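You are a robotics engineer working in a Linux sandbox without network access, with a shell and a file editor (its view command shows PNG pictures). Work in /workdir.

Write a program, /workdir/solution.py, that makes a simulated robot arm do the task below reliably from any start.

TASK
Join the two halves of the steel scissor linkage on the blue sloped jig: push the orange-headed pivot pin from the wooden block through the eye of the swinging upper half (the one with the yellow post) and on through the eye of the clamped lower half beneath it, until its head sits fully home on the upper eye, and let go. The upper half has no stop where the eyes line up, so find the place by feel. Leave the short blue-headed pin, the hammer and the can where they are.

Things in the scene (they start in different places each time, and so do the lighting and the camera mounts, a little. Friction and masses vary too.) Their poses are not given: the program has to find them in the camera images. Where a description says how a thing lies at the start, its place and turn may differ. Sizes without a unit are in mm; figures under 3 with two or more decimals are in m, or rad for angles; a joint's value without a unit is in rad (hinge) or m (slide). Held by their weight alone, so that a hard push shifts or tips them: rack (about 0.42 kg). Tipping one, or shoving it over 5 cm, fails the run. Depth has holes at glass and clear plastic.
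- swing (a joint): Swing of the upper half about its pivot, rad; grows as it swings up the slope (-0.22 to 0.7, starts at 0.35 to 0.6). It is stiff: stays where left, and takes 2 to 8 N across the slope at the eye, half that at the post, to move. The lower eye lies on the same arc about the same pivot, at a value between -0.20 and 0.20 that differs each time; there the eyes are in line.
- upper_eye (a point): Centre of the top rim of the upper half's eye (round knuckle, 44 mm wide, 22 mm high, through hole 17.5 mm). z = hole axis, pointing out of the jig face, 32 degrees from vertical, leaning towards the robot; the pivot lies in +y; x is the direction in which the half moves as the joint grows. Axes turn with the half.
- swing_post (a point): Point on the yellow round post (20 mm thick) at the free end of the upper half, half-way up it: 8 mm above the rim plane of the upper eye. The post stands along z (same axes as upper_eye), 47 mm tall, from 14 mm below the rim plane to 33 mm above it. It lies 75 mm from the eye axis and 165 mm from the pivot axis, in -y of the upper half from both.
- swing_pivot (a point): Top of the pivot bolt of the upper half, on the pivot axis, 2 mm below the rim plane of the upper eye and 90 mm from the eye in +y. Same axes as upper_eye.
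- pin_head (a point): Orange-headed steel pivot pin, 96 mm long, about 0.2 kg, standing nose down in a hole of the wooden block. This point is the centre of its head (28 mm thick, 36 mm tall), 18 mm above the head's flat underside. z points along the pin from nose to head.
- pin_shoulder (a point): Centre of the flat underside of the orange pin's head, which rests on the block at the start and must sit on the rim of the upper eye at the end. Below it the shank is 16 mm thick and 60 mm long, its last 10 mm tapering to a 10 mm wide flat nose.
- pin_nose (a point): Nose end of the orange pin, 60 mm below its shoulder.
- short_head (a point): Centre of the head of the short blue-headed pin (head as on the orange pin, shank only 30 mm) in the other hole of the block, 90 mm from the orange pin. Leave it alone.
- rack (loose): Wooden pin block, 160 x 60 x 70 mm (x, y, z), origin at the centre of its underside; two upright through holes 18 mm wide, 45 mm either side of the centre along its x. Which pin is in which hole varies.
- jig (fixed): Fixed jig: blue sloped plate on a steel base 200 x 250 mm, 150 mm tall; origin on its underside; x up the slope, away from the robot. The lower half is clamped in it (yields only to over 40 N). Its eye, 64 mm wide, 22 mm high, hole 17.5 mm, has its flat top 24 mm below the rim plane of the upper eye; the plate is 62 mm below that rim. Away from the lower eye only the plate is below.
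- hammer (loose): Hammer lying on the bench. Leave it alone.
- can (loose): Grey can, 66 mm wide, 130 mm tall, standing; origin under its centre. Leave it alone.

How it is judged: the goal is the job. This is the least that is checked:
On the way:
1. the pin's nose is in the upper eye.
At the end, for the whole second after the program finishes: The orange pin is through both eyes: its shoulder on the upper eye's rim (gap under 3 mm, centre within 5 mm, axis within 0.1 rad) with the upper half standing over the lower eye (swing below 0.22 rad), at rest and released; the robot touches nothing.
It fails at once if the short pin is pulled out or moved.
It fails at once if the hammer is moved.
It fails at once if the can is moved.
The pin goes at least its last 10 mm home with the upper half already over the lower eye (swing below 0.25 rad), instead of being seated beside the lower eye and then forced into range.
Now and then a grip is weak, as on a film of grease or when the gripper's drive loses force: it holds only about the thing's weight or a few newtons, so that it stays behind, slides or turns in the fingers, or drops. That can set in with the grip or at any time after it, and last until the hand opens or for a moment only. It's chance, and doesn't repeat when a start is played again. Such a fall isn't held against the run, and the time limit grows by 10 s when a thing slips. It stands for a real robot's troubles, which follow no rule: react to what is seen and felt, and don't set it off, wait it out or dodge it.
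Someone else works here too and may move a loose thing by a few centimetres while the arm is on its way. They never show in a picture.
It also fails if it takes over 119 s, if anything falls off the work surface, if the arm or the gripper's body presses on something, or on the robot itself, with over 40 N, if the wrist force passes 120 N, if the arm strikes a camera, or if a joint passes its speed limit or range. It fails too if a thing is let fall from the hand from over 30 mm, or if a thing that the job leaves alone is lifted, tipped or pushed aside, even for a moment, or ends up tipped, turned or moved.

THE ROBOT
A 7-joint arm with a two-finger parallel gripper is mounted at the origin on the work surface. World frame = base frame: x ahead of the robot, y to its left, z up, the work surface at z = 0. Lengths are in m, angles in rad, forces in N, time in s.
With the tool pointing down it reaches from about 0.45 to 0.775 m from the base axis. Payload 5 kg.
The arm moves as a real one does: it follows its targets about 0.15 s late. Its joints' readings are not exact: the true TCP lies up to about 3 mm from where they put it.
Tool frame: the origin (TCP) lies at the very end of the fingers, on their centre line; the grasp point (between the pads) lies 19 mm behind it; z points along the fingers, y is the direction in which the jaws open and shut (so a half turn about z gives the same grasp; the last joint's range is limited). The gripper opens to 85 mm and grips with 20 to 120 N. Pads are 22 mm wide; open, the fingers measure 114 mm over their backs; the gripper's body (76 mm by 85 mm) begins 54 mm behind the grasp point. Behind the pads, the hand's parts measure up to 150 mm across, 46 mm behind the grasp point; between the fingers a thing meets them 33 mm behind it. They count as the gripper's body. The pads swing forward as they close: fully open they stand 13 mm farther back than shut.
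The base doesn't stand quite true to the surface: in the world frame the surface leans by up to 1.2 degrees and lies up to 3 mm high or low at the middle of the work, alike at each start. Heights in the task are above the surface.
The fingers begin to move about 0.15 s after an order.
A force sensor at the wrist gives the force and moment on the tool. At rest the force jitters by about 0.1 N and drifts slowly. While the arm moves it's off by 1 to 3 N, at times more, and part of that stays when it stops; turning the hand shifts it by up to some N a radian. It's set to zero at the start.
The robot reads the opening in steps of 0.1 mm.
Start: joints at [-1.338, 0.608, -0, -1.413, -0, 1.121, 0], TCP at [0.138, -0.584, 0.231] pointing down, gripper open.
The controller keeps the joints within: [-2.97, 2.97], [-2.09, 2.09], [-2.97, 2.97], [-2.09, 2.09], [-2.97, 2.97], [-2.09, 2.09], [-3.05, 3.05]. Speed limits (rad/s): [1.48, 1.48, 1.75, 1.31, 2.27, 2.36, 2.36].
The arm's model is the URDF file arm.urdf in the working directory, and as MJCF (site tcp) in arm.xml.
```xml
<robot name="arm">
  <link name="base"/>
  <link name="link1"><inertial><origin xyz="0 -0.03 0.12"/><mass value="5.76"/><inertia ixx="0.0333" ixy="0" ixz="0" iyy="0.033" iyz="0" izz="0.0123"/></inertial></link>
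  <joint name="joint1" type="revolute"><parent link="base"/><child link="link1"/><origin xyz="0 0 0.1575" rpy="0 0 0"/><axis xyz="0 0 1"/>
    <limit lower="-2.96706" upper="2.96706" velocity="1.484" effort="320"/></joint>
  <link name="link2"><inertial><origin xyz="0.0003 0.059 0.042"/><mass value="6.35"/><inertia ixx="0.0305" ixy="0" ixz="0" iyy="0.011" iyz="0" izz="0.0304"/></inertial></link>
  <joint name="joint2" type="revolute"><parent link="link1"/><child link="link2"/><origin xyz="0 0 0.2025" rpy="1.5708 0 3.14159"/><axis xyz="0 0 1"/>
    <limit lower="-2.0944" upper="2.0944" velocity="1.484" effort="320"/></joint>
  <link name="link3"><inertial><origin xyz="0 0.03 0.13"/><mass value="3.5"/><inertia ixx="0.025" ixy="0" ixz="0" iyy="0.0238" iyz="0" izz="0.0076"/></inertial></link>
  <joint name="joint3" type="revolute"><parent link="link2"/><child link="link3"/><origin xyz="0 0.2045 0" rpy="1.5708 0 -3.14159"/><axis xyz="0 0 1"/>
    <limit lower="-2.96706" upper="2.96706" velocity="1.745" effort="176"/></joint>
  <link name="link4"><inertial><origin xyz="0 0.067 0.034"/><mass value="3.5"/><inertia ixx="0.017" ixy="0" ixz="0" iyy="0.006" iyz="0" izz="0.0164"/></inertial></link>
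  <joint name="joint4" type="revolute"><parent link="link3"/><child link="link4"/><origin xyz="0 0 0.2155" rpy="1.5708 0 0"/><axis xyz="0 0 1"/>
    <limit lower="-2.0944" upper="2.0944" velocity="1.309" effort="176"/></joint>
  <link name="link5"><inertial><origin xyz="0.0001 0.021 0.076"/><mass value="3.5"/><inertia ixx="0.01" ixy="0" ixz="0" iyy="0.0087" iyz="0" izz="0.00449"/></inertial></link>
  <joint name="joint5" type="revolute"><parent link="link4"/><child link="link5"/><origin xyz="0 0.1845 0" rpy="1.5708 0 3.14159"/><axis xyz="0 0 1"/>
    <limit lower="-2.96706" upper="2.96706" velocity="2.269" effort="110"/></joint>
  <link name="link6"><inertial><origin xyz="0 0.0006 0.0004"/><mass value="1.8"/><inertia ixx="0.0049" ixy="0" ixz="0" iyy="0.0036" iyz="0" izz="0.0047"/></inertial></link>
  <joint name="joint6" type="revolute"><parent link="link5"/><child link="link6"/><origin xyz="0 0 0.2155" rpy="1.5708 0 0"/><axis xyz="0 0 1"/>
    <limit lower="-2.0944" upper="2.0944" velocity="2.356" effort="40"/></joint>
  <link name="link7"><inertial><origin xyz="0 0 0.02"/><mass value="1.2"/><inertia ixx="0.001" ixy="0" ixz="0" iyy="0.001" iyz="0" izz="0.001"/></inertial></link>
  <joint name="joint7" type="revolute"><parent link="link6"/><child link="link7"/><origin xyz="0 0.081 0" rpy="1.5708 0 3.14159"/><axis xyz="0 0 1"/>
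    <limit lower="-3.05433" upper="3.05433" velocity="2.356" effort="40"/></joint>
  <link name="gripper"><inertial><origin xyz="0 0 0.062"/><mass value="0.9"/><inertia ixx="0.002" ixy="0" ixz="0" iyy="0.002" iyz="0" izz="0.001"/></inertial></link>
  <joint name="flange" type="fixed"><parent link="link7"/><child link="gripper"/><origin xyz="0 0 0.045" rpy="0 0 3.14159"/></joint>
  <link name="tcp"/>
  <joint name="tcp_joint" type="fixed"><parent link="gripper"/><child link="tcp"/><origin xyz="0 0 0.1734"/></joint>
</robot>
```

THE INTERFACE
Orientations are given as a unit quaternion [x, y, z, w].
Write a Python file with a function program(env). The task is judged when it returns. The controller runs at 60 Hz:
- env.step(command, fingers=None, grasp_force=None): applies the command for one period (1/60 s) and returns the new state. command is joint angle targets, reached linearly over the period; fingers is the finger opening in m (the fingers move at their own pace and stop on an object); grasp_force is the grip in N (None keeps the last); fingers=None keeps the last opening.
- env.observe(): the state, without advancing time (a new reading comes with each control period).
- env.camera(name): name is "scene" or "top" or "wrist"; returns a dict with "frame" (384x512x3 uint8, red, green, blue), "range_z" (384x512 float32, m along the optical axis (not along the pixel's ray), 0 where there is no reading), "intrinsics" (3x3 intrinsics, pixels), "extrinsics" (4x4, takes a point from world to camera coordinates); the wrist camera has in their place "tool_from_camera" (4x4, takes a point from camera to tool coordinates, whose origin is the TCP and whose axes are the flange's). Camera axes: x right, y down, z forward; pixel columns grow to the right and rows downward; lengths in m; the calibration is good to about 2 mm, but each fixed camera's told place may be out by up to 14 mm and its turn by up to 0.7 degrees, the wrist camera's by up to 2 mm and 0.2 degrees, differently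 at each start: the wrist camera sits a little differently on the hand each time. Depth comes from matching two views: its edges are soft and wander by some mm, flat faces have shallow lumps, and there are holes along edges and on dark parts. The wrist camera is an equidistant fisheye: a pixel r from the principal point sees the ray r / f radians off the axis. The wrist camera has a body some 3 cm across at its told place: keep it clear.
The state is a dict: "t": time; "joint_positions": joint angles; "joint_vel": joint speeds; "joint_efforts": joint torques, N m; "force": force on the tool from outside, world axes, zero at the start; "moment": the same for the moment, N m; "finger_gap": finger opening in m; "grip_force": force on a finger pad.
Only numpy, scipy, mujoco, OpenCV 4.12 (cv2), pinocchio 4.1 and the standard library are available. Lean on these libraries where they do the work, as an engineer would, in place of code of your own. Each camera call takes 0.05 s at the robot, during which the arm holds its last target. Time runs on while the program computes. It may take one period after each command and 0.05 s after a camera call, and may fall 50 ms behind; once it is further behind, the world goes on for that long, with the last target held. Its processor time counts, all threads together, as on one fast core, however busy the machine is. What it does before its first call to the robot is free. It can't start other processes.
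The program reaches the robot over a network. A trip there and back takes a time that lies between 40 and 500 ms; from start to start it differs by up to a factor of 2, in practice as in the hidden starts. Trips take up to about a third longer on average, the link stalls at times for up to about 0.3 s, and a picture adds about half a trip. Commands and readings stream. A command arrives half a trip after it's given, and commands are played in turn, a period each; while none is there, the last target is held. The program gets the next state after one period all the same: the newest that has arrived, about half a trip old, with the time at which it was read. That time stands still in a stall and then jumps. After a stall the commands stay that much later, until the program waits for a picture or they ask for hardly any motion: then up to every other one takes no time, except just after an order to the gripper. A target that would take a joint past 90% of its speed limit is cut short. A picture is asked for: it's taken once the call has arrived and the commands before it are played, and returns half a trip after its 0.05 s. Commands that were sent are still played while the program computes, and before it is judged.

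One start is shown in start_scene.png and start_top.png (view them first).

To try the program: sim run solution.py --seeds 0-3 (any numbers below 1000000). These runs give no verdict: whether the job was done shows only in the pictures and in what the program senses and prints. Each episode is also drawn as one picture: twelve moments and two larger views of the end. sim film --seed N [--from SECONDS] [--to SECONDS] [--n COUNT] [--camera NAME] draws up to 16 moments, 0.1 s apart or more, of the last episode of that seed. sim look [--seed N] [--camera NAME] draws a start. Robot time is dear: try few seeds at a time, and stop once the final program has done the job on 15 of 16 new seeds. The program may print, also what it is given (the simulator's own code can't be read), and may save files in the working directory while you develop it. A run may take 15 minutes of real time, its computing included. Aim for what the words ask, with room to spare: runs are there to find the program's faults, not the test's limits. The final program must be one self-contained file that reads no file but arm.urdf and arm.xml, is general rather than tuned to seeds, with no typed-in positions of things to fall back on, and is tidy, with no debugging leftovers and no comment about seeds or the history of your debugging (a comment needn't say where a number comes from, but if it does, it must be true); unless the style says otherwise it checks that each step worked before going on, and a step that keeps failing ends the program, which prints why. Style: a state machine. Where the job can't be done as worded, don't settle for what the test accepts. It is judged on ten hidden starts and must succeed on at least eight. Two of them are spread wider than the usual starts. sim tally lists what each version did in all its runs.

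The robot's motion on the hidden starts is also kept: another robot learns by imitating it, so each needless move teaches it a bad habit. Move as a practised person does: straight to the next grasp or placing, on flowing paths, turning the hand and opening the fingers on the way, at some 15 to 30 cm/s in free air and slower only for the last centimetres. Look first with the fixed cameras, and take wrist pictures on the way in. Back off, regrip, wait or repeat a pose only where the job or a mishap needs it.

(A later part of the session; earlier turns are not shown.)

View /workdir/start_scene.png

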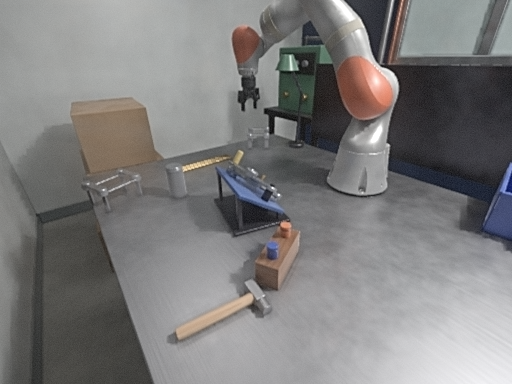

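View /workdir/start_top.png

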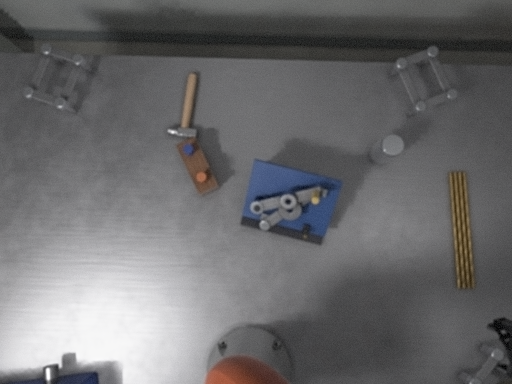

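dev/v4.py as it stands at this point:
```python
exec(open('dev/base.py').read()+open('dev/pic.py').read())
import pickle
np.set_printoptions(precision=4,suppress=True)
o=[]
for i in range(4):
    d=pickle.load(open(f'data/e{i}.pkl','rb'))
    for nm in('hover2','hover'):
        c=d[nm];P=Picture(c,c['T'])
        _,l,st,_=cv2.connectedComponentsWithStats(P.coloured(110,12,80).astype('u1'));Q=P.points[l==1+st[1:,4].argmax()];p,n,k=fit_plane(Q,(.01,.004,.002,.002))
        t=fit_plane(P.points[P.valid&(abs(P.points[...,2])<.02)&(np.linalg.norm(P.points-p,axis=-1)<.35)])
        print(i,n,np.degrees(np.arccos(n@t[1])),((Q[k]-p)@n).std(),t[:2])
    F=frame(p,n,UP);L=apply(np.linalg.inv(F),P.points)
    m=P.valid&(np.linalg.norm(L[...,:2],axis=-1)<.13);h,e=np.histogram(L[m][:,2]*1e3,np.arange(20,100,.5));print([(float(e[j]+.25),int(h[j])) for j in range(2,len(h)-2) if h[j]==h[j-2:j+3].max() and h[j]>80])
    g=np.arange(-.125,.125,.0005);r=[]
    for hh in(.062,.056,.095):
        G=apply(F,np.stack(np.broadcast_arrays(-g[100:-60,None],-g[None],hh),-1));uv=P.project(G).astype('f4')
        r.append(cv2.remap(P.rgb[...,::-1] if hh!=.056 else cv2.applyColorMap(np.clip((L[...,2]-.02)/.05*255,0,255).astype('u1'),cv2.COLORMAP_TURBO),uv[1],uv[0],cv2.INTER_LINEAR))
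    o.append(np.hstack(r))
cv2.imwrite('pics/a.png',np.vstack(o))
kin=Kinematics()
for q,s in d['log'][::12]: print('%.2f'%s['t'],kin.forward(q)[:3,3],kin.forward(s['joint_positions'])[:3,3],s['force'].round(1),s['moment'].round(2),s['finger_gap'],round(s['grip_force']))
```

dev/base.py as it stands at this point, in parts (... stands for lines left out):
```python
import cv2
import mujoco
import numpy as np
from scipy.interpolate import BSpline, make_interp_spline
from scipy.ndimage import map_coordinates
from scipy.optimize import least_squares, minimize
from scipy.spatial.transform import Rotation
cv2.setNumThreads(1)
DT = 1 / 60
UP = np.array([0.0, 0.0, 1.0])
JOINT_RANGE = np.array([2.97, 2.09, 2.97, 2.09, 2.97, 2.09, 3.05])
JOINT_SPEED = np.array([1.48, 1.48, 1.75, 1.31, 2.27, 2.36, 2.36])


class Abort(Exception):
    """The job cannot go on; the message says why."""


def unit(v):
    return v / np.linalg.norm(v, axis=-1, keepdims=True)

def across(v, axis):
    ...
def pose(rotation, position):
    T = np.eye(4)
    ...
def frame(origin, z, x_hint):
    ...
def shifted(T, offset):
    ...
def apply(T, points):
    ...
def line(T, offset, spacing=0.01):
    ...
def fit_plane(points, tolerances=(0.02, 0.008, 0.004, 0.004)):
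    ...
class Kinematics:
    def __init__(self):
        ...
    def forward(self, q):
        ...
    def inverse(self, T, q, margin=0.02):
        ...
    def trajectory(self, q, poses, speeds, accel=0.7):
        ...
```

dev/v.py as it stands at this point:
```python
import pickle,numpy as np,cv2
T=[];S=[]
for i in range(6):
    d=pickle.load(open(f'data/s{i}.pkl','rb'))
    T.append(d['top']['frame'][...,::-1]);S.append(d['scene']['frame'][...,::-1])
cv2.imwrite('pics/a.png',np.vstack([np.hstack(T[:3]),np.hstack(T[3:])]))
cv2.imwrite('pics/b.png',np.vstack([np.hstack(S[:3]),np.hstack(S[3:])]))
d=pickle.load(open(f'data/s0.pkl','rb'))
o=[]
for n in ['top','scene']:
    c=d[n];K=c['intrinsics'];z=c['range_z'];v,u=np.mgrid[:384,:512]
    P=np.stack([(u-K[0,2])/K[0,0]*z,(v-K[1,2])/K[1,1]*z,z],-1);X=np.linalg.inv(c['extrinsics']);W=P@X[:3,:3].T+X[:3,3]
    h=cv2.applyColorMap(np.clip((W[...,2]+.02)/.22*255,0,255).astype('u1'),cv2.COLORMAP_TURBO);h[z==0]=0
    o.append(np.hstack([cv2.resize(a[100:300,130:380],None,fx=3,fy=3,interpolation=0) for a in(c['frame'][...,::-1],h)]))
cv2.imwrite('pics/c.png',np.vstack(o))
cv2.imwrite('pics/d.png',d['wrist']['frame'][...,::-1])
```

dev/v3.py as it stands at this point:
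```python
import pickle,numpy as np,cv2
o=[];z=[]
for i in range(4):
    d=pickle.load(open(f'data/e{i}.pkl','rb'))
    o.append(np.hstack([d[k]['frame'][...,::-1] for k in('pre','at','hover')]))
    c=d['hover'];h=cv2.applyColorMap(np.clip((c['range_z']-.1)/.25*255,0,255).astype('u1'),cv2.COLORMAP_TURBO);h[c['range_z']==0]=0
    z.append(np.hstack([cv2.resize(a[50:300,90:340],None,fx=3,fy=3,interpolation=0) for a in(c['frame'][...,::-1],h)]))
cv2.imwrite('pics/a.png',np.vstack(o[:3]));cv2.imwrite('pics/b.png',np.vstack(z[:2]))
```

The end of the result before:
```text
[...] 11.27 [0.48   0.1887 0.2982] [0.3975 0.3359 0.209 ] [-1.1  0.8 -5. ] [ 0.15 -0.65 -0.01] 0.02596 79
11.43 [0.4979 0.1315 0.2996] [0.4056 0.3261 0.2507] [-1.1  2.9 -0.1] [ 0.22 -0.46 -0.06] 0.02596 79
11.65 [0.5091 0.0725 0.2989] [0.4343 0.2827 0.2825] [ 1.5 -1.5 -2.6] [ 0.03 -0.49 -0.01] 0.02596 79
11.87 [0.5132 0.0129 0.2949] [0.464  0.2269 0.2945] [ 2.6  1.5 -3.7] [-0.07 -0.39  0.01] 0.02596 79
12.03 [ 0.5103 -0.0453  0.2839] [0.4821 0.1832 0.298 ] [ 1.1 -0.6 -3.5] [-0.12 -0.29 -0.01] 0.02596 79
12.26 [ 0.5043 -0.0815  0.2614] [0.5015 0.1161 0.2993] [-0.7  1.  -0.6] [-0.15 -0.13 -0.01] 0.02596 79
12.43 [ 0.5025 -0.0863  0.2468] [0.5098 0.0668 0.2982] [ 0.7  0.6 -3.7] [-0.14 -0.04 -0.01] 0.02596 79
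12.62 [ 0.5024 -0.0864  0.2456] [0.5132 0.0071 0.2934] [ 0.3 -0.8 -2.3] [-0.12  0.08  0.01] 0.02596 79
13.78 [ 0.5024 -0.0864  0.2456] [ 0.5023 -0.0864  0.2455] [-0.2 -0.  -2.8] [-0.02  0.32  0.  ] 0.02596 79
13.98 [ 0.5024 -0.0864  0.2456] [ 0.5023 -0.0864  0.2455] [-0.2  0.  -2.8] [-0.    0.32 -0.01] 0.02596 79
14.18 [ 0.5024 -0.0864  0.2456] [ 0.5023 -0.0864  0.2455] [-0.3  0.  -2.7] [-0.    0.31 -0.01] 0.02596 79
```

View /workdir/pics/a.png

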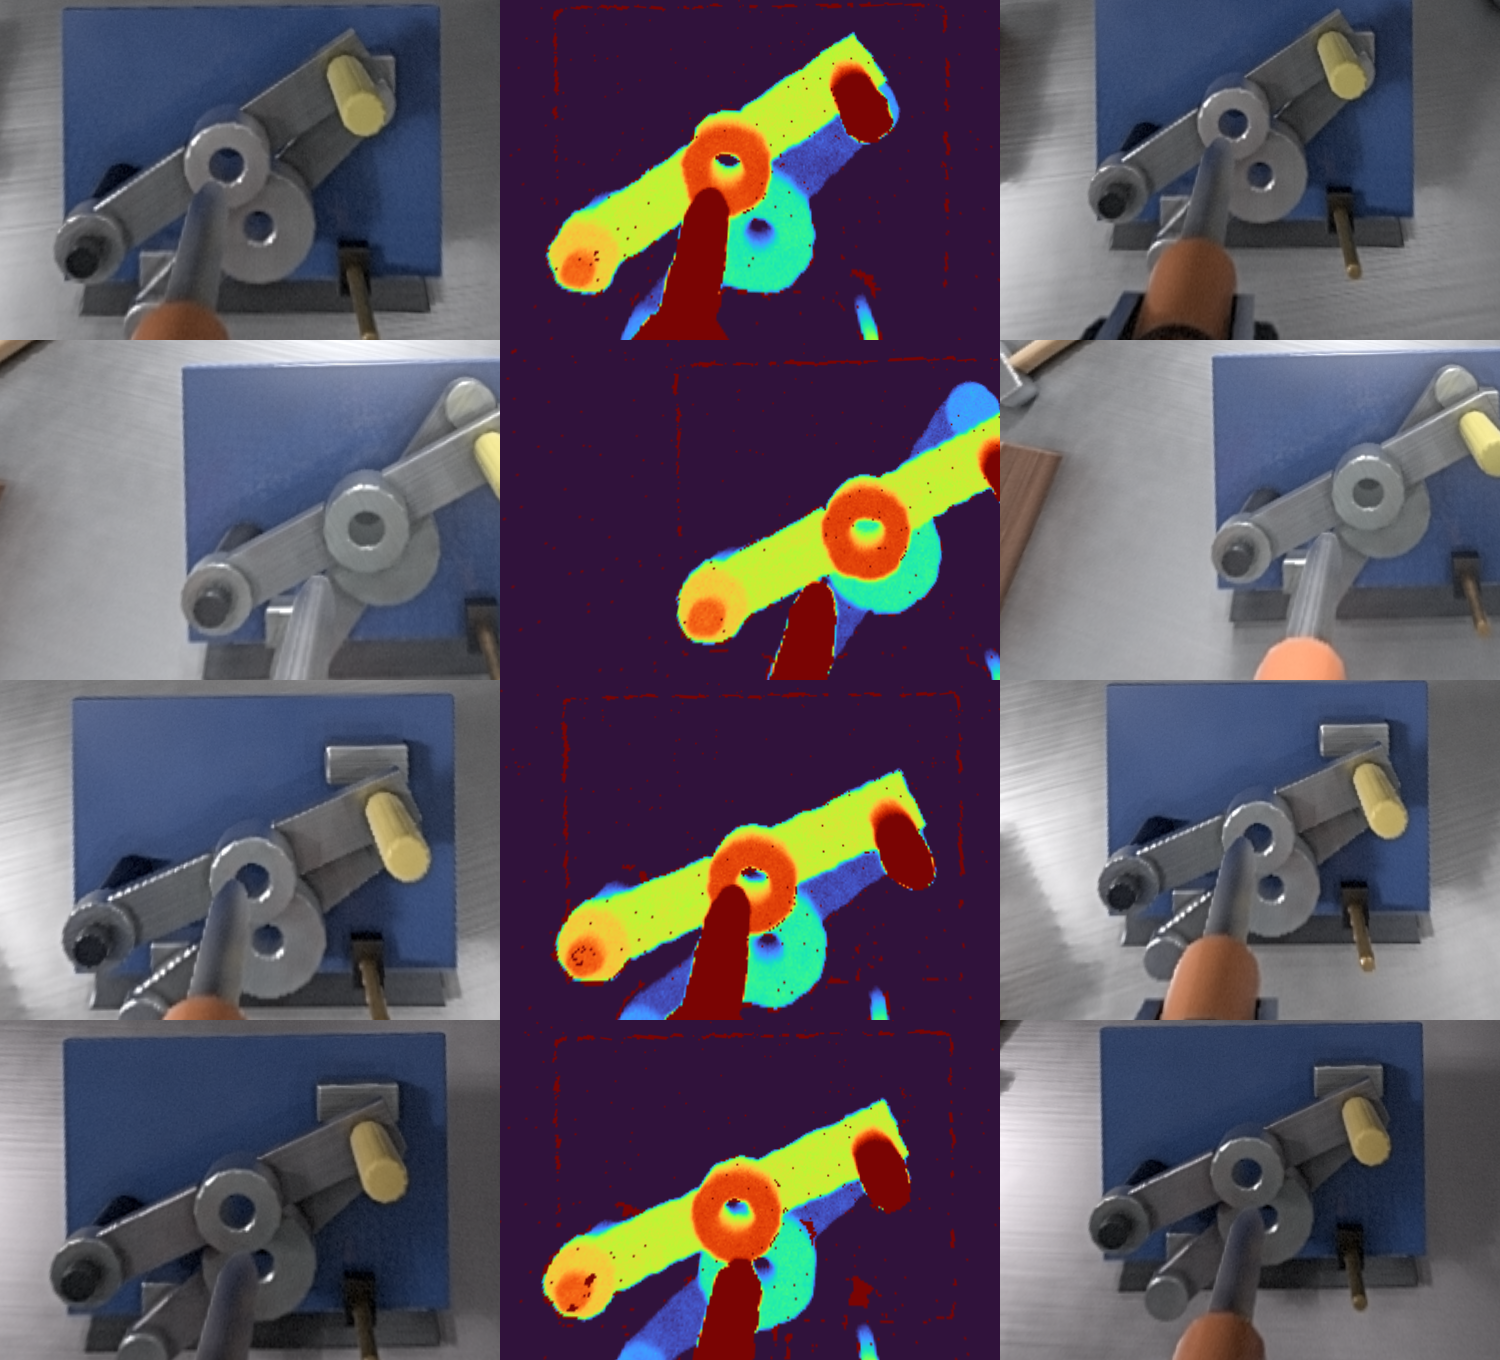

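```bash
cd /workdir; python - <<'E'
base=open('dev/base.py').read(); pic=open('dev/pic.py').read()
body=base[base.index('class Abort'):]
head='''"""Join the scissor linkage with the orange pivot pin.

The pin is gripped at a slant, set into the upper eye and used as a handle to swing the upper half
over the lower eye. The nose then feels for the lower hole, and the pin is pushed home and let go.
The states are the methods of Job; each checks its result and returns the next state.

A pin's pose has its origin at the shoulder and z towards the head. Units are m, rad, N and s.
"""
from collections import Counter
from dataclasses import dataclass

import cv2
import mujoco
import numpy as np
from scipy.interpolate import BSpline, make_interp_spline
from scipy.optimize import least_squares

cv2.setNumThreads(1)

DT = 1 / 60
AHEAD, LEFT, UP = np.eye(3)
JOINT_RANGE = np.array([2.97, 2.09, 2.97, 2.09, 2.97, 2.09, 3.05])
JOINT_SPEED = np.array([1.48, 1.48, 1.75, 1.31, 2.27, 2.36, 2.36])
GRASP_POINT = 0.019  # behind the TCP

HEAD_RADIUS, HEAD_LENGTH = 0.014, 0.036
SHANK_RADIUS, SHANK_LENGTH = 0.008, 0.060
NOSE_RADIUS, TAPER_LENGTH = 0.005, 0.010
BLOCK_HEIGHT, BLOCK_HOLE_RADIUS, CAN_HEIGHT = 0.070, 0.009, 0.130
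SLOPE = np.radians(32)
HOLE_RADIUS, UPPER_RADIUS, LOWER_RADIUS, POST_RADIUS = 0.00875, 0.022, 0.032, 0.010
EYE_TO_PIVOT, EYE_TO_POST = 0.090, 0.075
POST_TOP, LOWER_DEPTH, PLATE_DEPTH = 0.033, 0.024, 0.062  # from the rim plane of the upper eye
LOWER_SWING = 0.22  # the eyes line up within this swing either side of zero

BLUE, ORANGE, YELLOW = (110, 12, 60), (8, 6, 70), (26, 10, 45)  # hue, its spread, least saturation

FAST, NEAR, CONTACT = 0.30, 0.10, 0.035  # TCP speeds
OPENING, GRIP = 0.062, 50.0
GRASP_HEIGHT = 0.026  # of the grasp point above the pin's shoulder
STANDOFF = 0.065  # from a grasp back to where the hand looks at the pin
SWING_DEPTH = 0.0215  # of the nose in the upper eye while the half is swung
TOUCH, JAM = 7.0, 28.0  # forces that mean contact and obstruction
ECHO = 1.3  # time allowed for a command to show in the readings
MAX_VISITS, TIME_LIMIT = 5, 112.0


'''
rest='''

class Arm:
    """The robot: `state` is the newest reading, `q` the last joint target."""

    def __init__(self, env):
        self.kin = Kinematics()
        self.env = env
        self.state = env.observe()
        self.q = np.array(self.state["joint_positions"])
        self.filtered_force, self.zero_force = np.zeros(3), np.zeros(3)

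    @property
    def target(self):
        return self.kin.forward(self.q)

    @property
    def tool(self):
        return self.kin.forward(self.state["joint_positions"])

    @property
    def force(self):
        return self.filtered_force - self.zero_force

    def tare(self):
        self.zero_force = self.filtered_force = np.array(self.state["force"])

    def obstructed(self):
        return np.linalg.norm(self.force) > JAM

    def lost_pin(self):
        return abs(self.state["finger_gap"] - 2 * HEAD_RADIUS) > 0.005

    def in_trouble(self):
        return self.obstructed() or self.lost_pin()

    def step(self, q, **gripper):
        self.q = q
        self.state = self.env.step(q, **gripper)
        self.filtered_force = 0.7 * self.filtered_force + 0.3 * self.state["force"]

    def servo(self, T):
        q = self.kin.inverse(T, self.q)
        if q is None:
            raise Abort(f"the pose at {np.round(T[:3, 3], 3)} is out of reach")
        self.step(q)

    def wait(self, seconds, until=lambda: False, **gripper):
        """Hold still; True as soon as `until` is met."""
        for _ in range(round(seconds / DT)):
            if until():
                return True
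            self.step(self.q, **gripper)
            gripper = {}
        return False

    def move(self, poses, speeds, stop=lambda: False, **gripper):
        """Follow a smooth path; brake along it and return False if `stop` is met."""
        targets = self.kin.trajectory(self.q, poses, speeds)
        for k, q in enumerate(targets):
            self.step(q, **gripper)
            gripper = {}
            if stop():
                path = make_interp_spline(np.arange(len(targets)), targets, k=1)
                for index in k + np.cumsum(np.linspace(1, 0, 2 if self.obstructed() else 20)):
                    self.step(path(min(index, len(targets) - 1)))
                return False
        return True

    def wrist_picture(self):
        self.wait(0.13)
        shot = self.env.camera("wrist")
        self.state = self.env.observe()
        return Picture(shot, self.tool)
'''+pic+'''

def blobs(mask, least):
    """Masks of the connected patches of at least `least` pixels, largest first."""
    closed = cv2.morphologyEx(mask.astype(np.uint8), cv2.MORPH_CLOSE, np.ones((3, 3)))
    _, labels, stats, _ = cv2.connectedComponentsWithStats(closed)
    areas = stats[1:, cv2.CC_STAT_AREA]
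    return [mask & (labels == k + 1) for k in np.argsort(-areas) if areas[k] >= least]


def height(points, plane):
    return (points - plane[:3, 3]) @ plane[:3, 2]


def work_area(picture):
    x, y, z = np.moveaxis(picture.points, -1, 0)
    reach = np.hypot(x, y)
    return picture.valid & (x > 0.1) & (reach > 0.22) & (reach < 0.95) & (z > -0.06) & (z < 0.28)


def find_bench(picture):
    """Frame of the work surface. Shifts a fixed camera's picture so that the surface lies at z = 0."""
    centre, normal, _ = fit_plane(picture.points[work_area(picture) & (picture.points[..., 2] < 0.04)][::15])
    picture.points[..., 2] -= centre[2]
    picture.camera[2, 3] -= centre[2]
    return frame(across(centre, UP), normal, AHEAD)


def find_round(picture, plane, hole, radius, reach, edges=None, allowed=None):
    """Centre of a flat ring or disc that lies in `plane` within `reach` of its origin, or None.

    Depth finds the face; the colour edges of the circles of radii `edges` then fix its centre.
    """
    cell = 0.0005 if picture.fisheye else 0.001
    half, rim = int((reach + radius) / cell) + 8, int(radius / cell) + 4
    y, x = np.mgrid[-half:half + 1, -half:half + 1] * cell
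    grid = apply(plane, np.stack([x, y, np.zeros_like(x)], -1))
    rows, columns = picture.project(grid).astype(np.float32)
    level = np.where(picture.valid, height(picture.points, plane), np.nan).astype(np.float32)
    level = cv2.remap(level, columns, rows, cv2.INTER_NEAREST, borderValue=np.nan)
    slack = 0.003 if picture.fisheye else 0.006
    face = (np.abs(level) < slack).astype(np.float32) - (level < -slack)

    ky, kx = np.mgrid[-rim:rim + 1, -rim:rim + 1] * cell
    r = np.hypot(kx, ky) + 1e-9
    shape = np.where(r < hole, -1.0, r < radius)
    match = cv2.filter2D(face, -1, shape / np.abs(shape).sum())
    candidate = (np.hypot(x, y) < reach) & (allowed(grid) if allowed else True)
    best = np.argmax(np.where(candidate, match, -1))
    if not candidate.flat[best] or match.flat[best] < 0.08:
        return None

    colour = cv2.remap(picture.rgb, columns, rows, cv2.INTER_CUBIC).astype(np.float32)
    colour = cv2.GaussianBlur(np.log(colour + 20), (0, 0), 1)
    gx, gy = cv2.Sobel(colour, -1, 1, 0), cv2.Sobel(colour, -1, 0, 1)
    xx, xy, yy = (gx * gx).sum(-1), (gx * gy).sum(-1), (gy * gy).sum(-1)
    hidden = cv2.dilate((level > 3 * slack).astype(np.uint8), np.ones((7, 7)))
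    weight = (1 - hidden) / (xx + yy + 0.1)
    circles = sum(np.exp(-((r - edge) / (1.5 * cell)) ** 2) for edge in edges or (hole, radius) if edge) / r ** 2
    outline = sum(cv2.filter2D(g * weight, -1, circles * k) for g, k in ((xx, kx * kx), (xy, 2 * kx * ky), (yy, ky * ky)))
    candidate &= np.hypot(x - x.flat[best], y - y.flat[best]) < 0.004
    peak = np.maximum(outline - 0.9 * outline[candidate].max(), 1e-12)[candidate]
    return np.average(grid[candidate], axis=0, weights=peak)


@dataclass
class Linkage:
    frame: np.ndarray  # on the pivot axis in the rim plane; x up the slope, z along the holes
    swing: float  # of the upper half
    lower: float = None  # swing at which the eyes look to be in line, if the lower eye was seen

    @property
    def axis(self):
        return self.frame[:3, 2]

    def point(self, swing, depth=0.0):
        """The point `depth` below the rim on the upper eye's axis at the given swing."""
        return apply(self.frame, np.array([EYE_TO_PIVOT * np.sin(swing), -EYE_TO_PIVOT * np.cos(swing), -depth]))

    def polar(self, points):
        """Swing and distance from the pivot axis of world points."""
        x, y, _ = np.moveaxis(apply(np.linalg.inv(self.frame), points), -1, 0)
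        return np.arctan2(x, -y), np.hypot(x, y)

    def pin(self, swing, depth):
        """Pose of the pin with its nose at point(swing, depth)."""
        return pose(self.frame[:3, :3], self.point(swing, depth - SHANK_LENGTH))


def find_plate(picture, bench):
    """Frame of the blue sloped plate, x up the slope, or None."""
    blue = picture.coloured(*BLUE) & work_area(picture)
    for patch in blobs(blue, 400):
        centre, normal, _ = fit_plane(picture.points[patch][::2])
        if abs(np.arccos(normal @ bench[:3, 2]) - SLOPE) < 0.1 and normal[0] < 0:
            points = picture.points[blue] - centre
            points = points[(np.abs(points @ normal) < 0.008) & (np.linalg.norm(points, axis=1) < 0.2)]
            centre, normal, _ = fit_plane(points + centre, [0.002 if picture.fisheye else 0.004] * 3)
            return frame(centre, normal, bench[:3, 2])
    return None


def find_linkage(picture, bench):
    plate = find_plate(picture, bench)
    if plate is None:
        return None
    axes, normal = plate[:3, :3], plate[:3, 2]
    yellow = apply(np.linalg.inv(plate), picture.points[picture.coloured(*YELLOW)])
    yellow = yellow[(np.abs(yellow[:, 2] - PLATE_DEPTH - POST_TOP) < 0.025) & (np.hypot(*yellow[:, :2].T) < 0.2)]
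    if len(yellow) < 5:
        return None
    guess = apply(plate, np.r_[np.median(yellow[:, :2], axis=0), PLATE_DEPTH + POST_TOP])
    post = find_round(picture, pose(axes, guess), 0, POST_RADIUS, 0.015)
    if post is None:
        return None
    post -= POST_TOP * normal
    guess = post + EYE_TO_POST * axes @ unit(np.array([-0.25, 1, 0]))
    eye = find_round(picture, pose(axes, guess), HOLE_RADIUS, UPPER_RADIUS, 0.045,
                     allowed=lambda p: np.abs(np.linalg.norm(p - post, axis=-1) - EYE_TO_POST) < 0.006)
    if eye is None:
        return None
    linkage = Linkage(pose(axes, eye + EYE_TO_PIVOT * unit(eye - post)), 0.0)
    linkage.swing = linkage.polar(eye)[0]
    lower = find_round(picture, pose(axes, linkage.point(0, LOWER_DEPTH)), HOLE_RADIUS, LOWER_RADIUS,
                       1.2 * LOWER_SWING * EYE_TO_PIVOT,
                       allowed=lambda p: np.abs(linkage.polar(p)[1] - EYE_TO_PIVOT) < 0.002)
    if lower is not None:
        linkage.lower = linkage.polar(lower)[0]
    return linkage


def find_head(picture, bench):
    """Points on the orange head: the most vivid orange patch of its size that is not the block. Or None."""
    level = height(picture.points, bench)
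    orange = picture.coloured(*ORANGE) & work_area(picture) & (level > 0.012)
    wood = picture.coloured(12, 10, 35) & work_area(picture) & (np.abs(level - BLOCK_HEIGHT) < 0.008)
    for patch in blobs(wood, 200)[:1]:
        centre, size, turn = cv2.minAreaRect(picture.points[patch][:, :2].astype(np.float32))
        c, s = np.cos(np.radians(turn)), np.sin(np.radians(turn))
        local = (picture.points[..., :2] - centre) @ np.array([[c, -s], [s, c]])
        if max(size) > 0.06:
            orange &= (level > BLOCK_HEIGHT + 0.014) | np.any(np.abs(local) > np.array(size) / 2 + 0.012, axis=-1)
    heads = []
    for patch in blobs(orange, 150 if picture.fisheye else 20):
        distance = np.linalg.norm(picture.points[orange] - np.median(picture.points[patch], axis=0), axis=1)
        points = picture.points[orange][distance < 0.034]
        if len(points) > 15 and len(points) > 0.85 * np.sum(distance < 0.05):
            if np.linalg.eigvalsh(np.cov(points.T))[1] > 0.004 ** 2:
                hue, saturation, _ = np.median(picture.hsv[patch], axis=0)
                heads.append((saturation - 10 * hue, points))
    return max(heads, key=lambda head: head[0])[1] if heads else None


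def pin_distance(points, shoulder, axis):
    """Signed distance of points from the pin's surface."""
    along = (points - shoulder) @ axis
    r = np.linalg.norm(across(points - shoulder, axis), axis=-1)
    head = np.maximum(r - HEAD_RADIUS, np.abs(along - HEAD_LENGTH / 2) - HEAD_LENGTH / 2)
    shank = r - np.interp(along + SHANK_LENGTH, [0, TAPER_LENGTH], [NOSE_RADIUS, SHANK_RADIUS])
    return np.minimum(head, np.maximum(shank, np.abs(along + SHANK_LENGTH / 2) - SHANK_LENGTH / 2))


def fit_pin(picture, head, usable, axes, firm=False):
    """Shoulder and axis of the pin, or None if it does not fit the `head` points.

    The fit to the `usable` pixels starts from the best of `axes`, and keeps that axis if `firm`.
    """
    centre = head.mean(0) + 0.7 * HEAD_RADIUS * unit(head.mean(0) - picture.camera[:3, 3])
    points = picture.points[usable & picture.valid]
    points = points[np.linalg.norm(points - centre, axis=1) < 0.09]
    points = points[::1 + len(points) // 2000]
    axis = max(axes, key=lambda a: np.sum(np.abs(pin_distance(points, centre - HEAD_LENGTH / 2 * a, a)) < 0.004))
    fit = np.r_[centre - HEAD_LENGTH / 2 * axis, axis]

    def residuals(p, near):
        return np.r_[pin_distance(near, p[:3], axis if firm else unit(p[3:])), 0.002 * (p[3:] - axis)]

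    for gate in (0.008, 0.004, 0.002):
        near = points[np.abs(pin_distance(points, fit[:3], unit(fit[3:]))) < gate]
        if len(near) < 40:
            return None
        fit = least_squares(residuals, fit, args=(near,), loss="soft_l1", f_scale=0.0005,
                            x_scale=[1, 1, 1, 30, 30, 30], gtol=None, ftol=1e-4, max_nfev=15).x
    shoulder, axis = fit[:3], unit(fit[3:])
    return (shoulder, axis) if np.mean(np.abs(pin_distance(head, shoulder, axis)) < 0.002) > 0.7 else None


def find_held_pin(picture, tool, usable):
    """Pose of the pin between the fingers in tool coordinates, x towards the camera, or None."""
    local = apply(np.linalg.inv(tool), picture.points) + GRASP_POINT * UP
    between = usable & (np.abs(local[..., 1]) < 0.012) & (local[..., 2] > -0.03)
    head = picture.points[between & picture.coloured(*ORANGE) & (np.linalg.norm(local, axis=-1) < 0.055)]
    if len(head) < 200:
        return None
    axes = [tool[:3, :3] @ [-np.sin(a), 0, -np.cos(a)] for a in np.arange(-1.2, 1.8, 0.05)]
    fit = fit_pin(picture, head, between, axes)
    return None if fit is None else np.linalg.inv(tool) @ frame(*fit, np.cross(fit[1], tool[:3, 1]))


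def slanted_hold(slant, offset=0.0):
    """Pin pose in tool coordinates for a hand that leans, and is offset, towards the pin's x."""
    z = -np.array([np.sin(slant), 0, np.cos(slant)])
    return np.linalg.inv(frame(np.array([offset, 0, GRASP_HEIGHT]) + GRASP_POINT * z, z, AHEAD))


def rolls(shoulder, axis):
    """Poses of one and the same pin, turned in steps about its axis."""
    T = frame(shoulder, axis, AHEAD if axis[2] > 0.95 else UP)
    return [T @ pose(cv2.Rodrigues(angle * UP)[0], np.zeros(3)) for angle in np.radians(np.arange(0, 360, 12))]


def hand_collides(tool, points):
    """Whether the open fingers, their links, the gripper's body or the camera would meet the points."""
    x, y, z = apply(np.linalg.inv(tool), points).T
    side, back = np.abs(y), -z - GRASP_POINT
    fingers = (np.abs(x) < 0.011) & (side > HEAD_RADIUS + 0.006) & (side < OPENING / 2 + 0.018) & (z < 0)
    links = (np.abs(x) < 0.022) & (side < 0.075) & (back > 0.033)
    body = (x > -0.043) & (x < 0.043 + 0.06 * (back > 0.1)) & (side < 0.048) & (back > 0.05)
    return np.sum((fingers | links | body) & (back < 0.2)) > 8


class Job:
    def __init__(self, env):
        self.env, self.arm = env, Arm(env)
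        self.bench = self.linkage = None
        self.pin = None  # shoulder and axis of the pin where it rests
        self.socket = None  # mouth of the pin's hole in the block
        self.hold = None  # pose of the held pin in tool coordinates
        self.obstacles = np.empty((0, 3))

    def run(self):
        state, visits = self.survey, Counter()
        while state:
            name = state.__name__
            visits[name] += 1
            if visits[name] > MAX_VISITS:
                raise Abort(f"'{name}' has been tried {MAX_VISITS} times")
            if self.arm.state["t"] > TIME_LIMIT:
                raise Abort(f"no time is left for '{name}'")
            print(f"{self.arm.state['t']:5.1f} s  {name}")
            state = state()

    @staticmethod
    def mishap(reason, remedy):
        print(f"         {reason}")
        return remedy

    # Planning

    def hand_for(self, pin):
        return pin @ np.linalg.inv(self.hold)

    def nose(self, tool):
        return apply(tool @ self.hold, -SHANK_LENGTH * UP)

    def depth(self, tool):
        return -height(self.nose(tool), self.linkage.frame)

    def in_eye(self, shoulder, axis):
        nose = shoulder - SHANK_LENGTH * axis - self.linkage.point(self.linkage.swing)
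        return (nose @ self.linkage.axis < -0.003 and axis @ self.linkage.axis > 0.9
                and np.linalg.norm(across(nose, self.linkage.axis)) < HOLE_RADIUS)

    def way_out(self):
        """Direction in which the resting pin is left or lifted."""
        axis = self.pin[1]
        return axis if axis[2] > 0.7 else UP

    def easiest(self, tools, then):
        """The tool pose with the least joint travel to it and on to the joint angles `then`, or None."""
        options = []
        for tool in tools:
            q = None if hand_collides(tool, self.obstacles) else self.arm.kin.inverse(tool, then, margin=0.1)
            if q is not None and q[3] < -0.6 and q[5] > 0.25:
                options.append((np.linalg.norm(q - self.arm.q) + 1.5 * np.linalg.norm(q - then), tool))
        return min(options, key=lambda option: option[0])[1] if options else None

    def plan_grasp(self):
        """Tool pose on the resting pin, with the least slant that lets the arm push it home."""
        if self.pin[1][2] > 0.7:
            holds = [slanted_hold(slant) for slant in np.radians([22, 30, 38, 46])]
        else:
            holds = [slanted_hold(slant, 0.011) for slant in np.radians([40, 50, 60])]
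        for self.hold in holds:
            home = self.hand_for(self.linkage.pin(-LOWER_SWING, SHANK_LENGTH))
            q_home = self.arm.kin.inverse(home, self.arm.q, margin=0.08)
            if q_home is not None:
                tools = [self.hand_for(pin) for pin in rolls(*self.pin)]
                grasp = self.easiest([tool for tool in tools if tool[2, 2] < -0.6], q_home)
                if grasp is not None:
                    return grasp
        raise Abort("no grasp of the pin is both within reach and clear of the things around it")

    def flight(self, start, goal, hanging=0.0):
        """Guide poses from start to goal that clear the jig and whatever stands on the bench."""
        kin = self.arm.kin
        ends = [kin.inverse(T, self.arm.q) for T in (start, goal)]
        if any(q is None for q in ends):
            raise Abort(f"the way to {np.round(goal[:3, 3], 3)} is out of reach")
        eye = self.linkage.point(self.linkage.swing)
        count = 2 + int(np.linalg.norm(goal[:3, 3] - start[:3, 3]) / 0.12)
        guides = [kin.forward(q) for q in np.linspace(*ends, count)[1:-1]]
        for T in guides:
            distance = np.linalg.norm(T[:2, 3] - eye[:2])
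            floor = np.interp(distance, [0.14, 0.36], [eye[2] + 0.11, CAN_HEIGHT + 0.04])
            T[2, 3] = max(T[2, 3], floor + hanging)
        return guides + [goal]

    # Touch

    def pressure(self):
        return self.arm.force @ self.linkage.axis

    def push(self, speed_at, goal, limit_at):
        """Feed the pin along the holes, giving way to side forces.

        True once the nose is read to be `goal` deep, False if the axial force passes its limit
        first. Speed and limit are functions of the nose's depth.
        """
        arm, axis = self.arm, self.linkage.axis
        tool, speed = arm.target, 0.0
        for _ in range(round(12 / DT)):
            depth = self.depth(arm.tool)
            if self.pressure() > limit_at(depth) or arm.in_trouble():
                break
            if depth > goal:
                return True
            speed = min(speed + 0.1 * DT, speed_at(self.depth(tool)))
            tool[:3, 3] -= speed * DT * axis
            side = across(arm.force, axis)
            excess = np.linalg.norm(side) - 3.0
            if excess > 0:
                # Aiming from the pose at which the force was read keeps the delayed loop stable.
                relaxed = arm.tool[:3, 3] + unit(side) * excess / STIFFNESS
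                tool[:3, 3] += 3 * DT * across(relaxed - tool[:3, 3], axis)
            arm.servo(tool)
        self.ease_off()
        return False

    def ease_off(self):
        """Take back the feed that ran on past a contact, leaving a light touch."""
        arm, axis = self.arm, self.linkage.axis
        tool = arm.target
        overrun = self.depth(tool) - self.depth(arm.tool) + max(self.pressure() - 2 * TOUCH, 0) / STIFFNESS
        for T in line(tool, overrun * axis, spacing=0.001):
            arm.servo(T)

    # States

    def survey(self):
        """Find the jig and the pin with the fixed cameras."""
        head = None
        for name in ("top", "scene"):
            picture = Picture(self.env.camera(name))
            bench = find_bench(picture)
            if self.linkage is None:
                self.bench, self.linkage = bench, find_linkage(picture, bench)
            if head is None:
                head = find_head(picture, bench)
            if self.linkage is not None and head is not None:
                self.pin = head.mean(0) - 0.8 * HEAD_LENGTH * UP, self.bench[:3, 2]
                self.obstacles = np.empty((0, 3))
                return self.approach
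        return self.mishap(f"the {'jig' if self.linkage is None else 'orange pin'} is not in sight", self.survey)

    def approach(self):
        view = shifted(self.plan_grasp(), STANDOFF * self.way_out())
        if not self.arm.move(self.flight(self.arm.target, view), FAST, self.arm.obstructed, fingers=OPENING):
            raise Abort("the hand met something on its way to the pin")
        return self.inspect

    def inspect(self):
        """See from close by how the pin rests: in the block, in the linkage, or fallen."""
        picture = self.arm.wrist_picture()
        self.arm.tare()
        head = find_head(picture, self.bench)
        if head is None:
            return self.mishap("the pin is not under the hand", self.survey)
        centre, level = head.mean(0), height(picture.points, self.bench)
        self.pin = None
        if np.linalg.norm(centre - self.linkage.point(0)) < 0.13:
            self.update_linkage(picture)
            above_rim = height(picture.points, self.linkage.frame) > 0.003
            self.pin = fit_pin(picture, head, above_rim, [self.linkage.axis])
            if self.pin and not self.in_eye(*self.pin):
                self.pin = None
            if self.pin and self.is_home():
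                return None
        elif abs(height(centre, self.bench) - BLOCK_HEIGHT - 0.8 * HEAD_LENGTH) < 0.012:
            self.pin = fit_pin(picture, head, level > BLOCK_HEIGHT + 0.01, [self.bench[:3, 2]], firm=True)
            if self.pin:
                self.socket = self.pin[0]
        if self.pin is None:
            off_plate = np.abs(height(picture.points, self.linkage.frame) + PLATE_DEPTH) > 0.004
            axes = [unit(np.array([np.cos(a), np.sin(a), rise]))
                    for a in np.arange(0, 2 * np.pi, 0.1) for rise in (-0.2, 0.1, 0.35, 0.65)]
            self.pin = fit_pin(picture, head, (level > 0.007) & off_plate, axes)
        if self.pin is None:
            return self.mishap("the pin's pose cannot be made out", self.survey)
        sharp = cv2.erode(picture.valid.astype(np.uint8), np.ones((3, 3))) > 0
        points = picture.points[sharp & (height(picture.points, self.arm.tool) > 0.005)][::4]
        self.obstacles = points[(np.linalg.norm(points - centre, axis=1) < 0.2)
                                & (pin_distance(points, *self.pin) > 0.008)]
        return self.grasp

    def update_linkage(self, picture):
        """Take the linkage from a wrist picture; False if it cannot be made out."""
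        seen = find_linkage(picture, self.bench)
        if seen is None:
            return False
        if seen.lower is None:
            seen.lower = self.linkage.lower
        self.linkage = seen
        return seen.lower is not None

    def is_home(self):
        linkage = self.linkage
        gap = height(self.pin[0], linkage.frame)
        print(f"         head {1000 * gap:.1f} mm above the rim, swing {linkage.swing:.3f} rad")
        return gap < 0.0018 and abs(linkage.swing - linkage.lower) < 0.1

    def grasp(self):
        arm = self.arm
        grasp, out = self.plan_grasp(), self.way_out()
        above = shifted(grasp, 0.045 * out)
        lead_in = [above]
        if np.linalg.norm(across(above[:3, 3] - arm.target[:3, 3], out)) > 0.025 or above[:3, 0] @ arm.target[:3, 0] < 0.9:
            lead_in.insert(0, shifted(grasp, STANDOFF * out))
        descent = line(above, -0.045 * out)
        if not arm.move(lead_in + descent, [FAST] * len(lead_in) + [NEAR] * len(descent), arm.obstructed):
            return self.mishap("the fingers met something", self.withdraw)
        arm.wait(ECHO + 1, lambda: arm.state["grip_force"] > 0.7 * GRIP or arm.state["finger_gap"] < 0.02,
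                 fingers=0.0, grasp_force=GRIP)
        if arm.lost_pin():
            return self.mishap("the fingers did not close on the head", self.release)
        return self.aim if self.in_eye(*self.pin) else self.carry

    def carry(self):
        """Draw the pin out and bring it to where the wrist camera sees it beside both eyes."""
        arm, linkage = self.arm, self.linkage
        view = shifted(self.hand_for(linkage.pin(linkage.swing, -0.045)), 0.022 * linkage.frame[:3, 1])
        lift = line(arm.target, (SHANK_LENGTH + 0.005) * self.way_out())
        crest = shifted(lift[-1], max(view[2, 3] - lift[-1][2, 3], 0.04) * UP)
        if not arm.move(lift + [crest, shifted(view, 0.03 * UP), view], [1.5 * NEAR] * len(lift) + [FAST] * 3,
                        arm.in_trouble):
            if not arm.lost_pin():
                raise Abort("the pin met something on its way to the jig")
            return self.mishap("the pin has slipped out of the fingers", self.survey)
        return self.aim

    def aim(self):
        """Measure the held pin and the eyes in one picture, so that calibration errors cancel."""
        arm = self.arm
        picture = arm.wrist_picture()
        if arm.lost_pin():
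            return self.mishap("the pin has slipped out of the fingers", self.survey)
        from_eye = self.in_eye(*self.pin)
        if not from_eye:
            arm.tare()
            if not self.update_linkage(picture):
                return self.mishap("the eyes cannot be made out", self.aim)
        planned = self.hold
        hold = find_held_pin(picture, arm.tool, height(picture.points, self.linkage.frame) > 0.003)
        if hold is None:
            return self.mishap("the pin cannot be made out in the fingers", self.aim)
        self.hold = hold
        moved = hold[:3, 2] @ planned[:3, 2] < np.cos(0.15) or np.linalg.norm((hold - planned)[:3, 3]) > 0.009
        if moved and not from_eye:
            return self.mishap("the pin has shifted in the fingers", self.put_back)
        return self.enter

    def enter(self):
        """Set the nose into the upper eye, just short of the lower eye's level."""
        arm, linkage = self.arm, self.linkage
        goal = self.hand_for(linkage.pin(linkage.swing, SWING_DEPTH))
        poses, speeds = [goal], CONTACT
        if self.depth(arm.target) < 0:
            poses = [shifted(goal, (SWING_DEPTH + gap) * linkage.axis) for gap in (0.022, 0.008, 0.002, -0.01)] + [goal]
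            speeds = [1.5 * NEAR, NEAR, NEAR, CONTACT, CONTACT]
        entered = (arm.move(poses, speeds, arm.in_trouble)
                   and arm.wait(ECHO, lambda: self.depth(arm.tool) > TAPER_LENGTH / 2 or arm.in_trouble()))
        if arm.lost_pin():
            return self.mishap("the pin has slipped out of the fingers", self.release)
        if not entered or arm.obstructed():
            arm.move([shifted(arm.tool, (self.depth(arm.tool) + 0.04) * linkage.axis)], NEAR)
            return self.mishap("the nose did not enter the upper eye", self.aim)
        return self.swing

    def swing(self):
        """Lead the upper half by the pin along its arc until it stands over the lower eye."""
        arm, linkage = self.arm, self.linkage
        play = (HOLE_RADIUS - SHANK_RADIUS) / EYE_TO_PIVOT
        end = linkage.lower + play * np.sign(linkage.lower - linkage.swing)
        arc = [self.hand_for(linkage.pin(swing, SWING_DEPTH)) for swing in np.linspace(linkage.swing, end, 12)[1:]]
        if not arm.move(arc, CONTACT, arm.in_trouble):
            arm.move([arm.tool], NEAR)
            return self.mishap("the upper half did not follow the hand", self.release)
        return self.feel

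    def feel(self):
        """Lower the nose gently: it either sinks into the lower hole or meets the face beside it."""
        if self.push(lambda depth: np.interp(depth - LOWER_DEPTH, [-0.002, -0.0005], [0.008, 0.003]),
                     LOWER_DEPTH + 0.002, lambda depth: TOUCH):
            return self.seat
        if self.arm.lost_pin():
            return self.mishap("the pin has slipped out of the fingers", self.release)
        return self.mishap("the nose stands on the lower eye's face", self.search)

    def search(self):
        """Slide the nose along the arc under light pressure until it drops into the hole."""
        arm, linkage = self.arm, self.linkage
        arm.wait(ECHO)
        depth = self.depth(arm.target) + np.clip((1.5 * TOUCH - self.pressure()) / STIFFNESS, -0.002, 0.002)
        swing = start = linkage.polar(self.nose(arm.target))[0]
        arm.move([self.hand_for(linkage.pin(swing, depth))], CONTACT)
        if not arm.wait(ECHO, lambda: self.pressure() > 0.7 * TOUCH):
            return self.mishap("the pin gives way in the fingers", self.release)

        def dropped():
            return self.pressure() < 0.3 * TOUCH or arm.in_trouble()

        for end in (max(start - 0.1, -LOWER_SWING), min(start + 0.14, LOWER_SWING + 0.02)):
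            arc = [self.hand_for(linkage.pin(s, depth)) for s in np.linspace(swing, end, 6)[1:]]
            if not arm.move(arc, 0.005, dropped) or arm.wait(ECHO, dropped):
                if arm.in_trouble():
                    break
                edge = linkage.polar(self.nose(arm.tool))[0]
                middle = edge + np.sign(end - swing) * 0.7 * (HOLE_RADIUS - NOSE_RADIUS) / EYE_TO_PIVOT
                arm.move([self.hand_for(linkage.pin(middle, depth))], CONTACT)
                return self.feel
            swing = end
        return self.mishap("the lower hole was not felt", self.release)

    def seat(self):
        """Push the pin through until its shoulder is felt on the rim."""
        stages = [LOWER_DEPTH + TAPER_LENGTH, LOWER_DEPTH + 1.4 * TAPER_LENGTH, SHANK_LENGTH - 0.005, SHANK_LENGTH - 0.001]
        self.push(lambda depth: np.interp(depth, stages, [0.012, 0.025, 0.025, 0.002]), SHANK_LENGTH + 0.003,
                  lambda depth: TOUCH if depth > SHANK_LENGTH - 0.001 else JAM)
        if self.depth(self.arm.tool) < SHANK_LENGTH - 0.002:
            return self.mishap("the pin stopped short of home", self.release)
        return self.release

    def put_back(self):
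        """Stand a pin that has shifted in the fingers back in the block, to grip it afresh."""
        arm, up = self.arm, self.bench[:3, 2]
        self.obstacles = np.empty((0, 3))
        view = self.easiest([self.hand_for(pin) for pin in rolls(self.socket + (SHANK_LENGTH + 0.055) * up, up)], arm.q)
        if view is None:
            raise Abort("the pin sits too askew in the fingers to be stood in the block")
        arm.move(self.flight(arm.target, view, hanging=0.03), FAST, arm.in_trouble)
        picture = arm.wrist_picture()
        if arm.lost_pin():
            return self.mishap("the pin has slipped out of the fingers", self.survey)
        arm.tare()
        top = frame(self.socket, up, AHEAD)
        hold = find_held_pin(picture, arm.tool, height(picture.points, top) > 0.01)
        socket = find_round(picture, top, BLOCK_HOLE_RADIUS, 0.016, 0.055, edges=[BLOCK_HOLE_RADIUS])
        if hold is None or socket is None:
            return self.mishap("the pin or its hole in the block cannot be made out", self.put_back)
        self.hold = hold
        above = self.hand_for(frame(socket + (SHANK_LENGTH + 0.02) * up, up, (arm.tool @ hold)[:3, 0]))
        descent = line(above, -min(SHANK_LENGTH + 0.018, height(above[:3, 3], top) - 0.012) * up)
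        if not arm.move([shifted(above, 0.025 * up), above] + descent, [NEAR] * 2 + [CONTACT] * len(descent),
                        lambda: np.linalg.norm(arm.force) > TOUCH) and height(self.nose(arm.tool), top) > -0.03:
            arm.move([shifted(above, 0.025 * up)], NEAR)
            return self.mishap("the nose missed the block's hole", self.put_back)
        return self.release

    def release(self):
        arm = self.arm
        pin = arm.target @ self.hold
        self.pin = pin[:3, 3], pin[:3, 2]
        if not arm.wait(ECHO + 1, lambda: arm.state["finger_gap"] > 2 * HEAD_RADIUS + 0.004 and arm.state["grip_force"] < 5,
                        fingers=OPENING):
            raise Abort("the fingers do not open")
        return self.withdraw

    def withdraw(self):
        self.arm.move(line(self.arm.target, STANDOFF * self.way_out()), 2 * NEAR)
        return self.inspect


def program(env):
    try:
        Job(env).run()
        print("Done: the pin is home through both eyes.")
    except Abort as reason:
        print(f"Stopped: {reason}.")
'''
head=head.replace("ECHO = ","STIFFNESS = 15000.0  # N/m, of the arm and the grip together\nECHO = ")
open('solution.py','w').write(head+body+rest)
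E
cat > dev/t1.py <<'E'
import sys;sys.path.insert(0,'.')
from solution import *
import pickle,time
np.set_printoptions(precision=4,suppress=True,linewidth=200)
def sh(l): return None if l is None else (l.frame[:3,3],l.point(l.swing),round(l.swing,3),l.lower and round(l.lower,3),l.lower and l.point(l.lower))
for i in range(6):
    d=pickle.load(open(f'data/s{i}.pkl','rb'))
    for n in('scene','top'):
        t=time.process_time();P=Picture(d[n]);b=find_bench(P);l=find_linkage(P,b);h=find_head(P,b);print(i,n,sh(l),None if h is None else h.mean(0),'%.2f'%(time.process_time()-t))
    if i>3: continue
    d=pickle.load(open(f'data/e{i}.pkl','rb'))
    for n in('pre','at'):
        t=time.process_time();P=Picture(d[n],d[n]['T']);h=find_head(P,b);print('  ',n,fit_pin(P,h,height(P.points,b)>.08,[b[:3,2]],True),'%.2f'%(time.process_time()-t),fit_pin(P,h,height(P.points,b)>.075,[b[:3,2]]))
    for n in('hover','hover2'):
        t=time.process_time();P=Picture(d[n],d[n]['T']);l=find_linkage(P,b);H=find_held_pin(P,d[n]['T'],height(P.points,l.frame)>.003);print('  ',n,sh(l),'\n       ',H[:3,3],H[:3,2],apply(H,-.06*UP),'%.2f'%(time.process_time()-t))
H=slanted_hold(.38);print(H[:3,3],H[:3,2],apply(H,-.06*UP))
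E
OMP_NUM_THREADS=1 python dev/t1.py | sed 's/array//g;s/np.float64//g'
```

```text
0 scene None [0.6243 0.2762 0.0996] 0.06
0 top (([0.5099, 0.0456, 0.1386]), ([ 0.545 , -0.0324,  0.1666]), (0.607), (0.007), ([ 0.5008, -0.0439,  0.1392])) [0.6392 0.2766 0.1   ] 0.06
   pre (([0.6251, 0.2787, 0.0697]), ([-0.0116,  0.004 ,  0.9999])) 0.05 (([0.6251, 0.2788, 0.0697]), ([-0.0113, -0.0004,  0.9999]))
   at (([0.6253, 0.2781, 0.0688]), ([-0.0116,  0.004 ,  0.9999])) 0.03 (([0.6255, 0.2779, 0.0689]), ([-0.0178,  0.0183,  0.9997]))
   hover (([0.4987, 0.0441, 0.1369]), ([ 0.5338, -0.0341,  0.1645]), (0.595), (0.01), ([ 0.4909, -0.0456,  0.1376])) 
        [0.0082 0.001  0.0061] [-0.386   0.0013 -0.9225] [0.0313 0.0009 0.0614] 0.10
   hover2 (([0.4989, 0.0442, 0.1377]), ([ 0.5339, -0.034 ,  0.1653]), (0.594), (0.009), ([ 0.491 , -0.0454,  0.1384])) 
        [0.0081 0.0009 0.0061] [-0.3847  0.0019 -0.923 ] [0.0312 0.0008 0.0615] 0.10
1 scene None [0.4051 0.1905 0.0944] 0.03
1 top None [0.3831 0.2086 0.0986] 0.03
   pre (([0.3911, 0.1927, 0.065 ]), ([-0.011 , -0.0043,  0.9999])) 0.04 (([0.3913, 0.1927, 0.065 ]), ([-0.0211,  0.0001,  0.9998]))
   at (([0.3925, 0.1923, 0.065 ]), ([-0.011 , -0.0043,  0.9999])) 0.03 (([0.3925, 0.1918, 0.065 ]), ([-0.017 ,  0.0091,  0.9998]))
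   hover (([ 0.5011, -0.0601,  0.1343]), ([ 0.5567, -0.1268,  0.1579]), (0.51), (0.225), ([ 0.5396, -0.1407,  0.1451])) 
        [ 0.0087 -0.0008  0.0052] [-0.3812 -0.0043 -0.9245] [ 0.0316 -0.0006  0.0607] 0.10
   hover2 (([ 0.5011, -0.0597,  0.1353]), ([ 0.5567, -0.1265,  0.1589]), (0.51), (0.223), ([ 0.5394, -0.1405,  0.1459])) 
        [ 0.0087 -0.0009  0.0052] [-0.3788 -0.0013 -0.9255] [ 0.0314 -0.0009  0.0608] 0.10
2 scene None [0.5961 0.3255 0.1002] 0.03
2 top None [0.6101 0.3169 0.0997] 0.03
   pre (([0.5956, 0.3193, 0.0673]), ([-0.0191,  0.0034,  0.9998])) 0.03 (([0.5956, 0.3194, 0.0673]), ([-0.0208, -0.0031,  0.9998]))
   at (([0.5963, 0.3191, 0.0669]), ([-0.0191,  0.0034,  0.9998])) 0.03 (([0.5962, 0.3189, 0.0669]), ([-0.0144,  0.0109,  0.9998]))
   hover (([0.5597, 0.0798, 0.1327]), ([ 0.5697, -0.0073,  0.1527]), (0.421), (-0.134), ([ 0.5283, -0.0042,  0.126 ])) 
        [0.0091 0.0007 0.0079] [-0.383  -0.001  -0.9238] [0.0321 0.0007 0.0633] 0.10
   hover2 (([0.5602, 0.0803, 0.1345]), ([ 0.57  , -0.0069,  0.1543]), (0.42), (-0.136), ([ 0.5286, -0.0037,  0.1277])) 
        [0.0092 0.0006 0.0078] [-0.3833 -0.0049 -0.9236] [0.0322 0.0009 0.0632] 0.09
3 scene None [0.405  0.3368 0.0952] 0.02
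3 top None [0.3999 0.3217 0.0923] 0.03
   pre (([0.3989, 0.3343, 0.0644]), ([-0.012 ,  0.0138,  0.9998])) 0.03 (([0.3986, 0.3343, 0.0643]), ([-0.0015,  0.0164,  0.9999]))
   at (([0.4004, 0.3329, 0.0642]), ([-0.012 ,  0.0138,  0.9998])) 0.03 (([0.4008, 0.3329, 0.0642]), ([-0.0297,  0.0054,  0.9995]))
   hover (([0.5282, 0.0026, 0.1349]), ([ 0.5639, -0.0773,  0.1559]), (0.417), (-0.078), ([ 0.528 , -0.0873,  0.1324])) 
        [0.0086 0.0008 0.005 ] [-0.381  -0.0052 -0.9246] [0.0315 0.0011 0.0605] 0.09
   hover2 (([0.5283, 0.0033, 0.1367]), ([ 0.564 , -0.0767,  0.1575]), (0.414), (-0.081), ([ 0.528 , -0.0867,  0.134 ])) 
        [0.0086 0.0006 0.0049] [-0.3823 -0.0055 -0.924 ] [0.0316 0.0009 0.0604] 0.09
4 scene (([0.6069, 0.0386, 0.1445]), ([ 0.6184, -0.0482,  0.1651]), (0.434), (-0.11), ([ 0.5773, -0.0462,  0.1396])) [0.5839 0.2984 0.0986] 0.05
4 top None [0.5782 0.2975 0.0975] 0.03
5 scene None [0.5306 0.3931 0.0973] 0.03
5 top (([ 0.6166, -0.0917,  0.141 ]), ([ 0.6463, -0.1723,  0.1678]), (0.575), (-0.144), ([ 0.5929, -0.1782,  0.1343])) [0.5244 0.3938 0.0979] 0.05
[ 0.0096 -0.      0.0051] [-0.3709 -0.     -0.9287] [0.0319 0.     0.0609]
```

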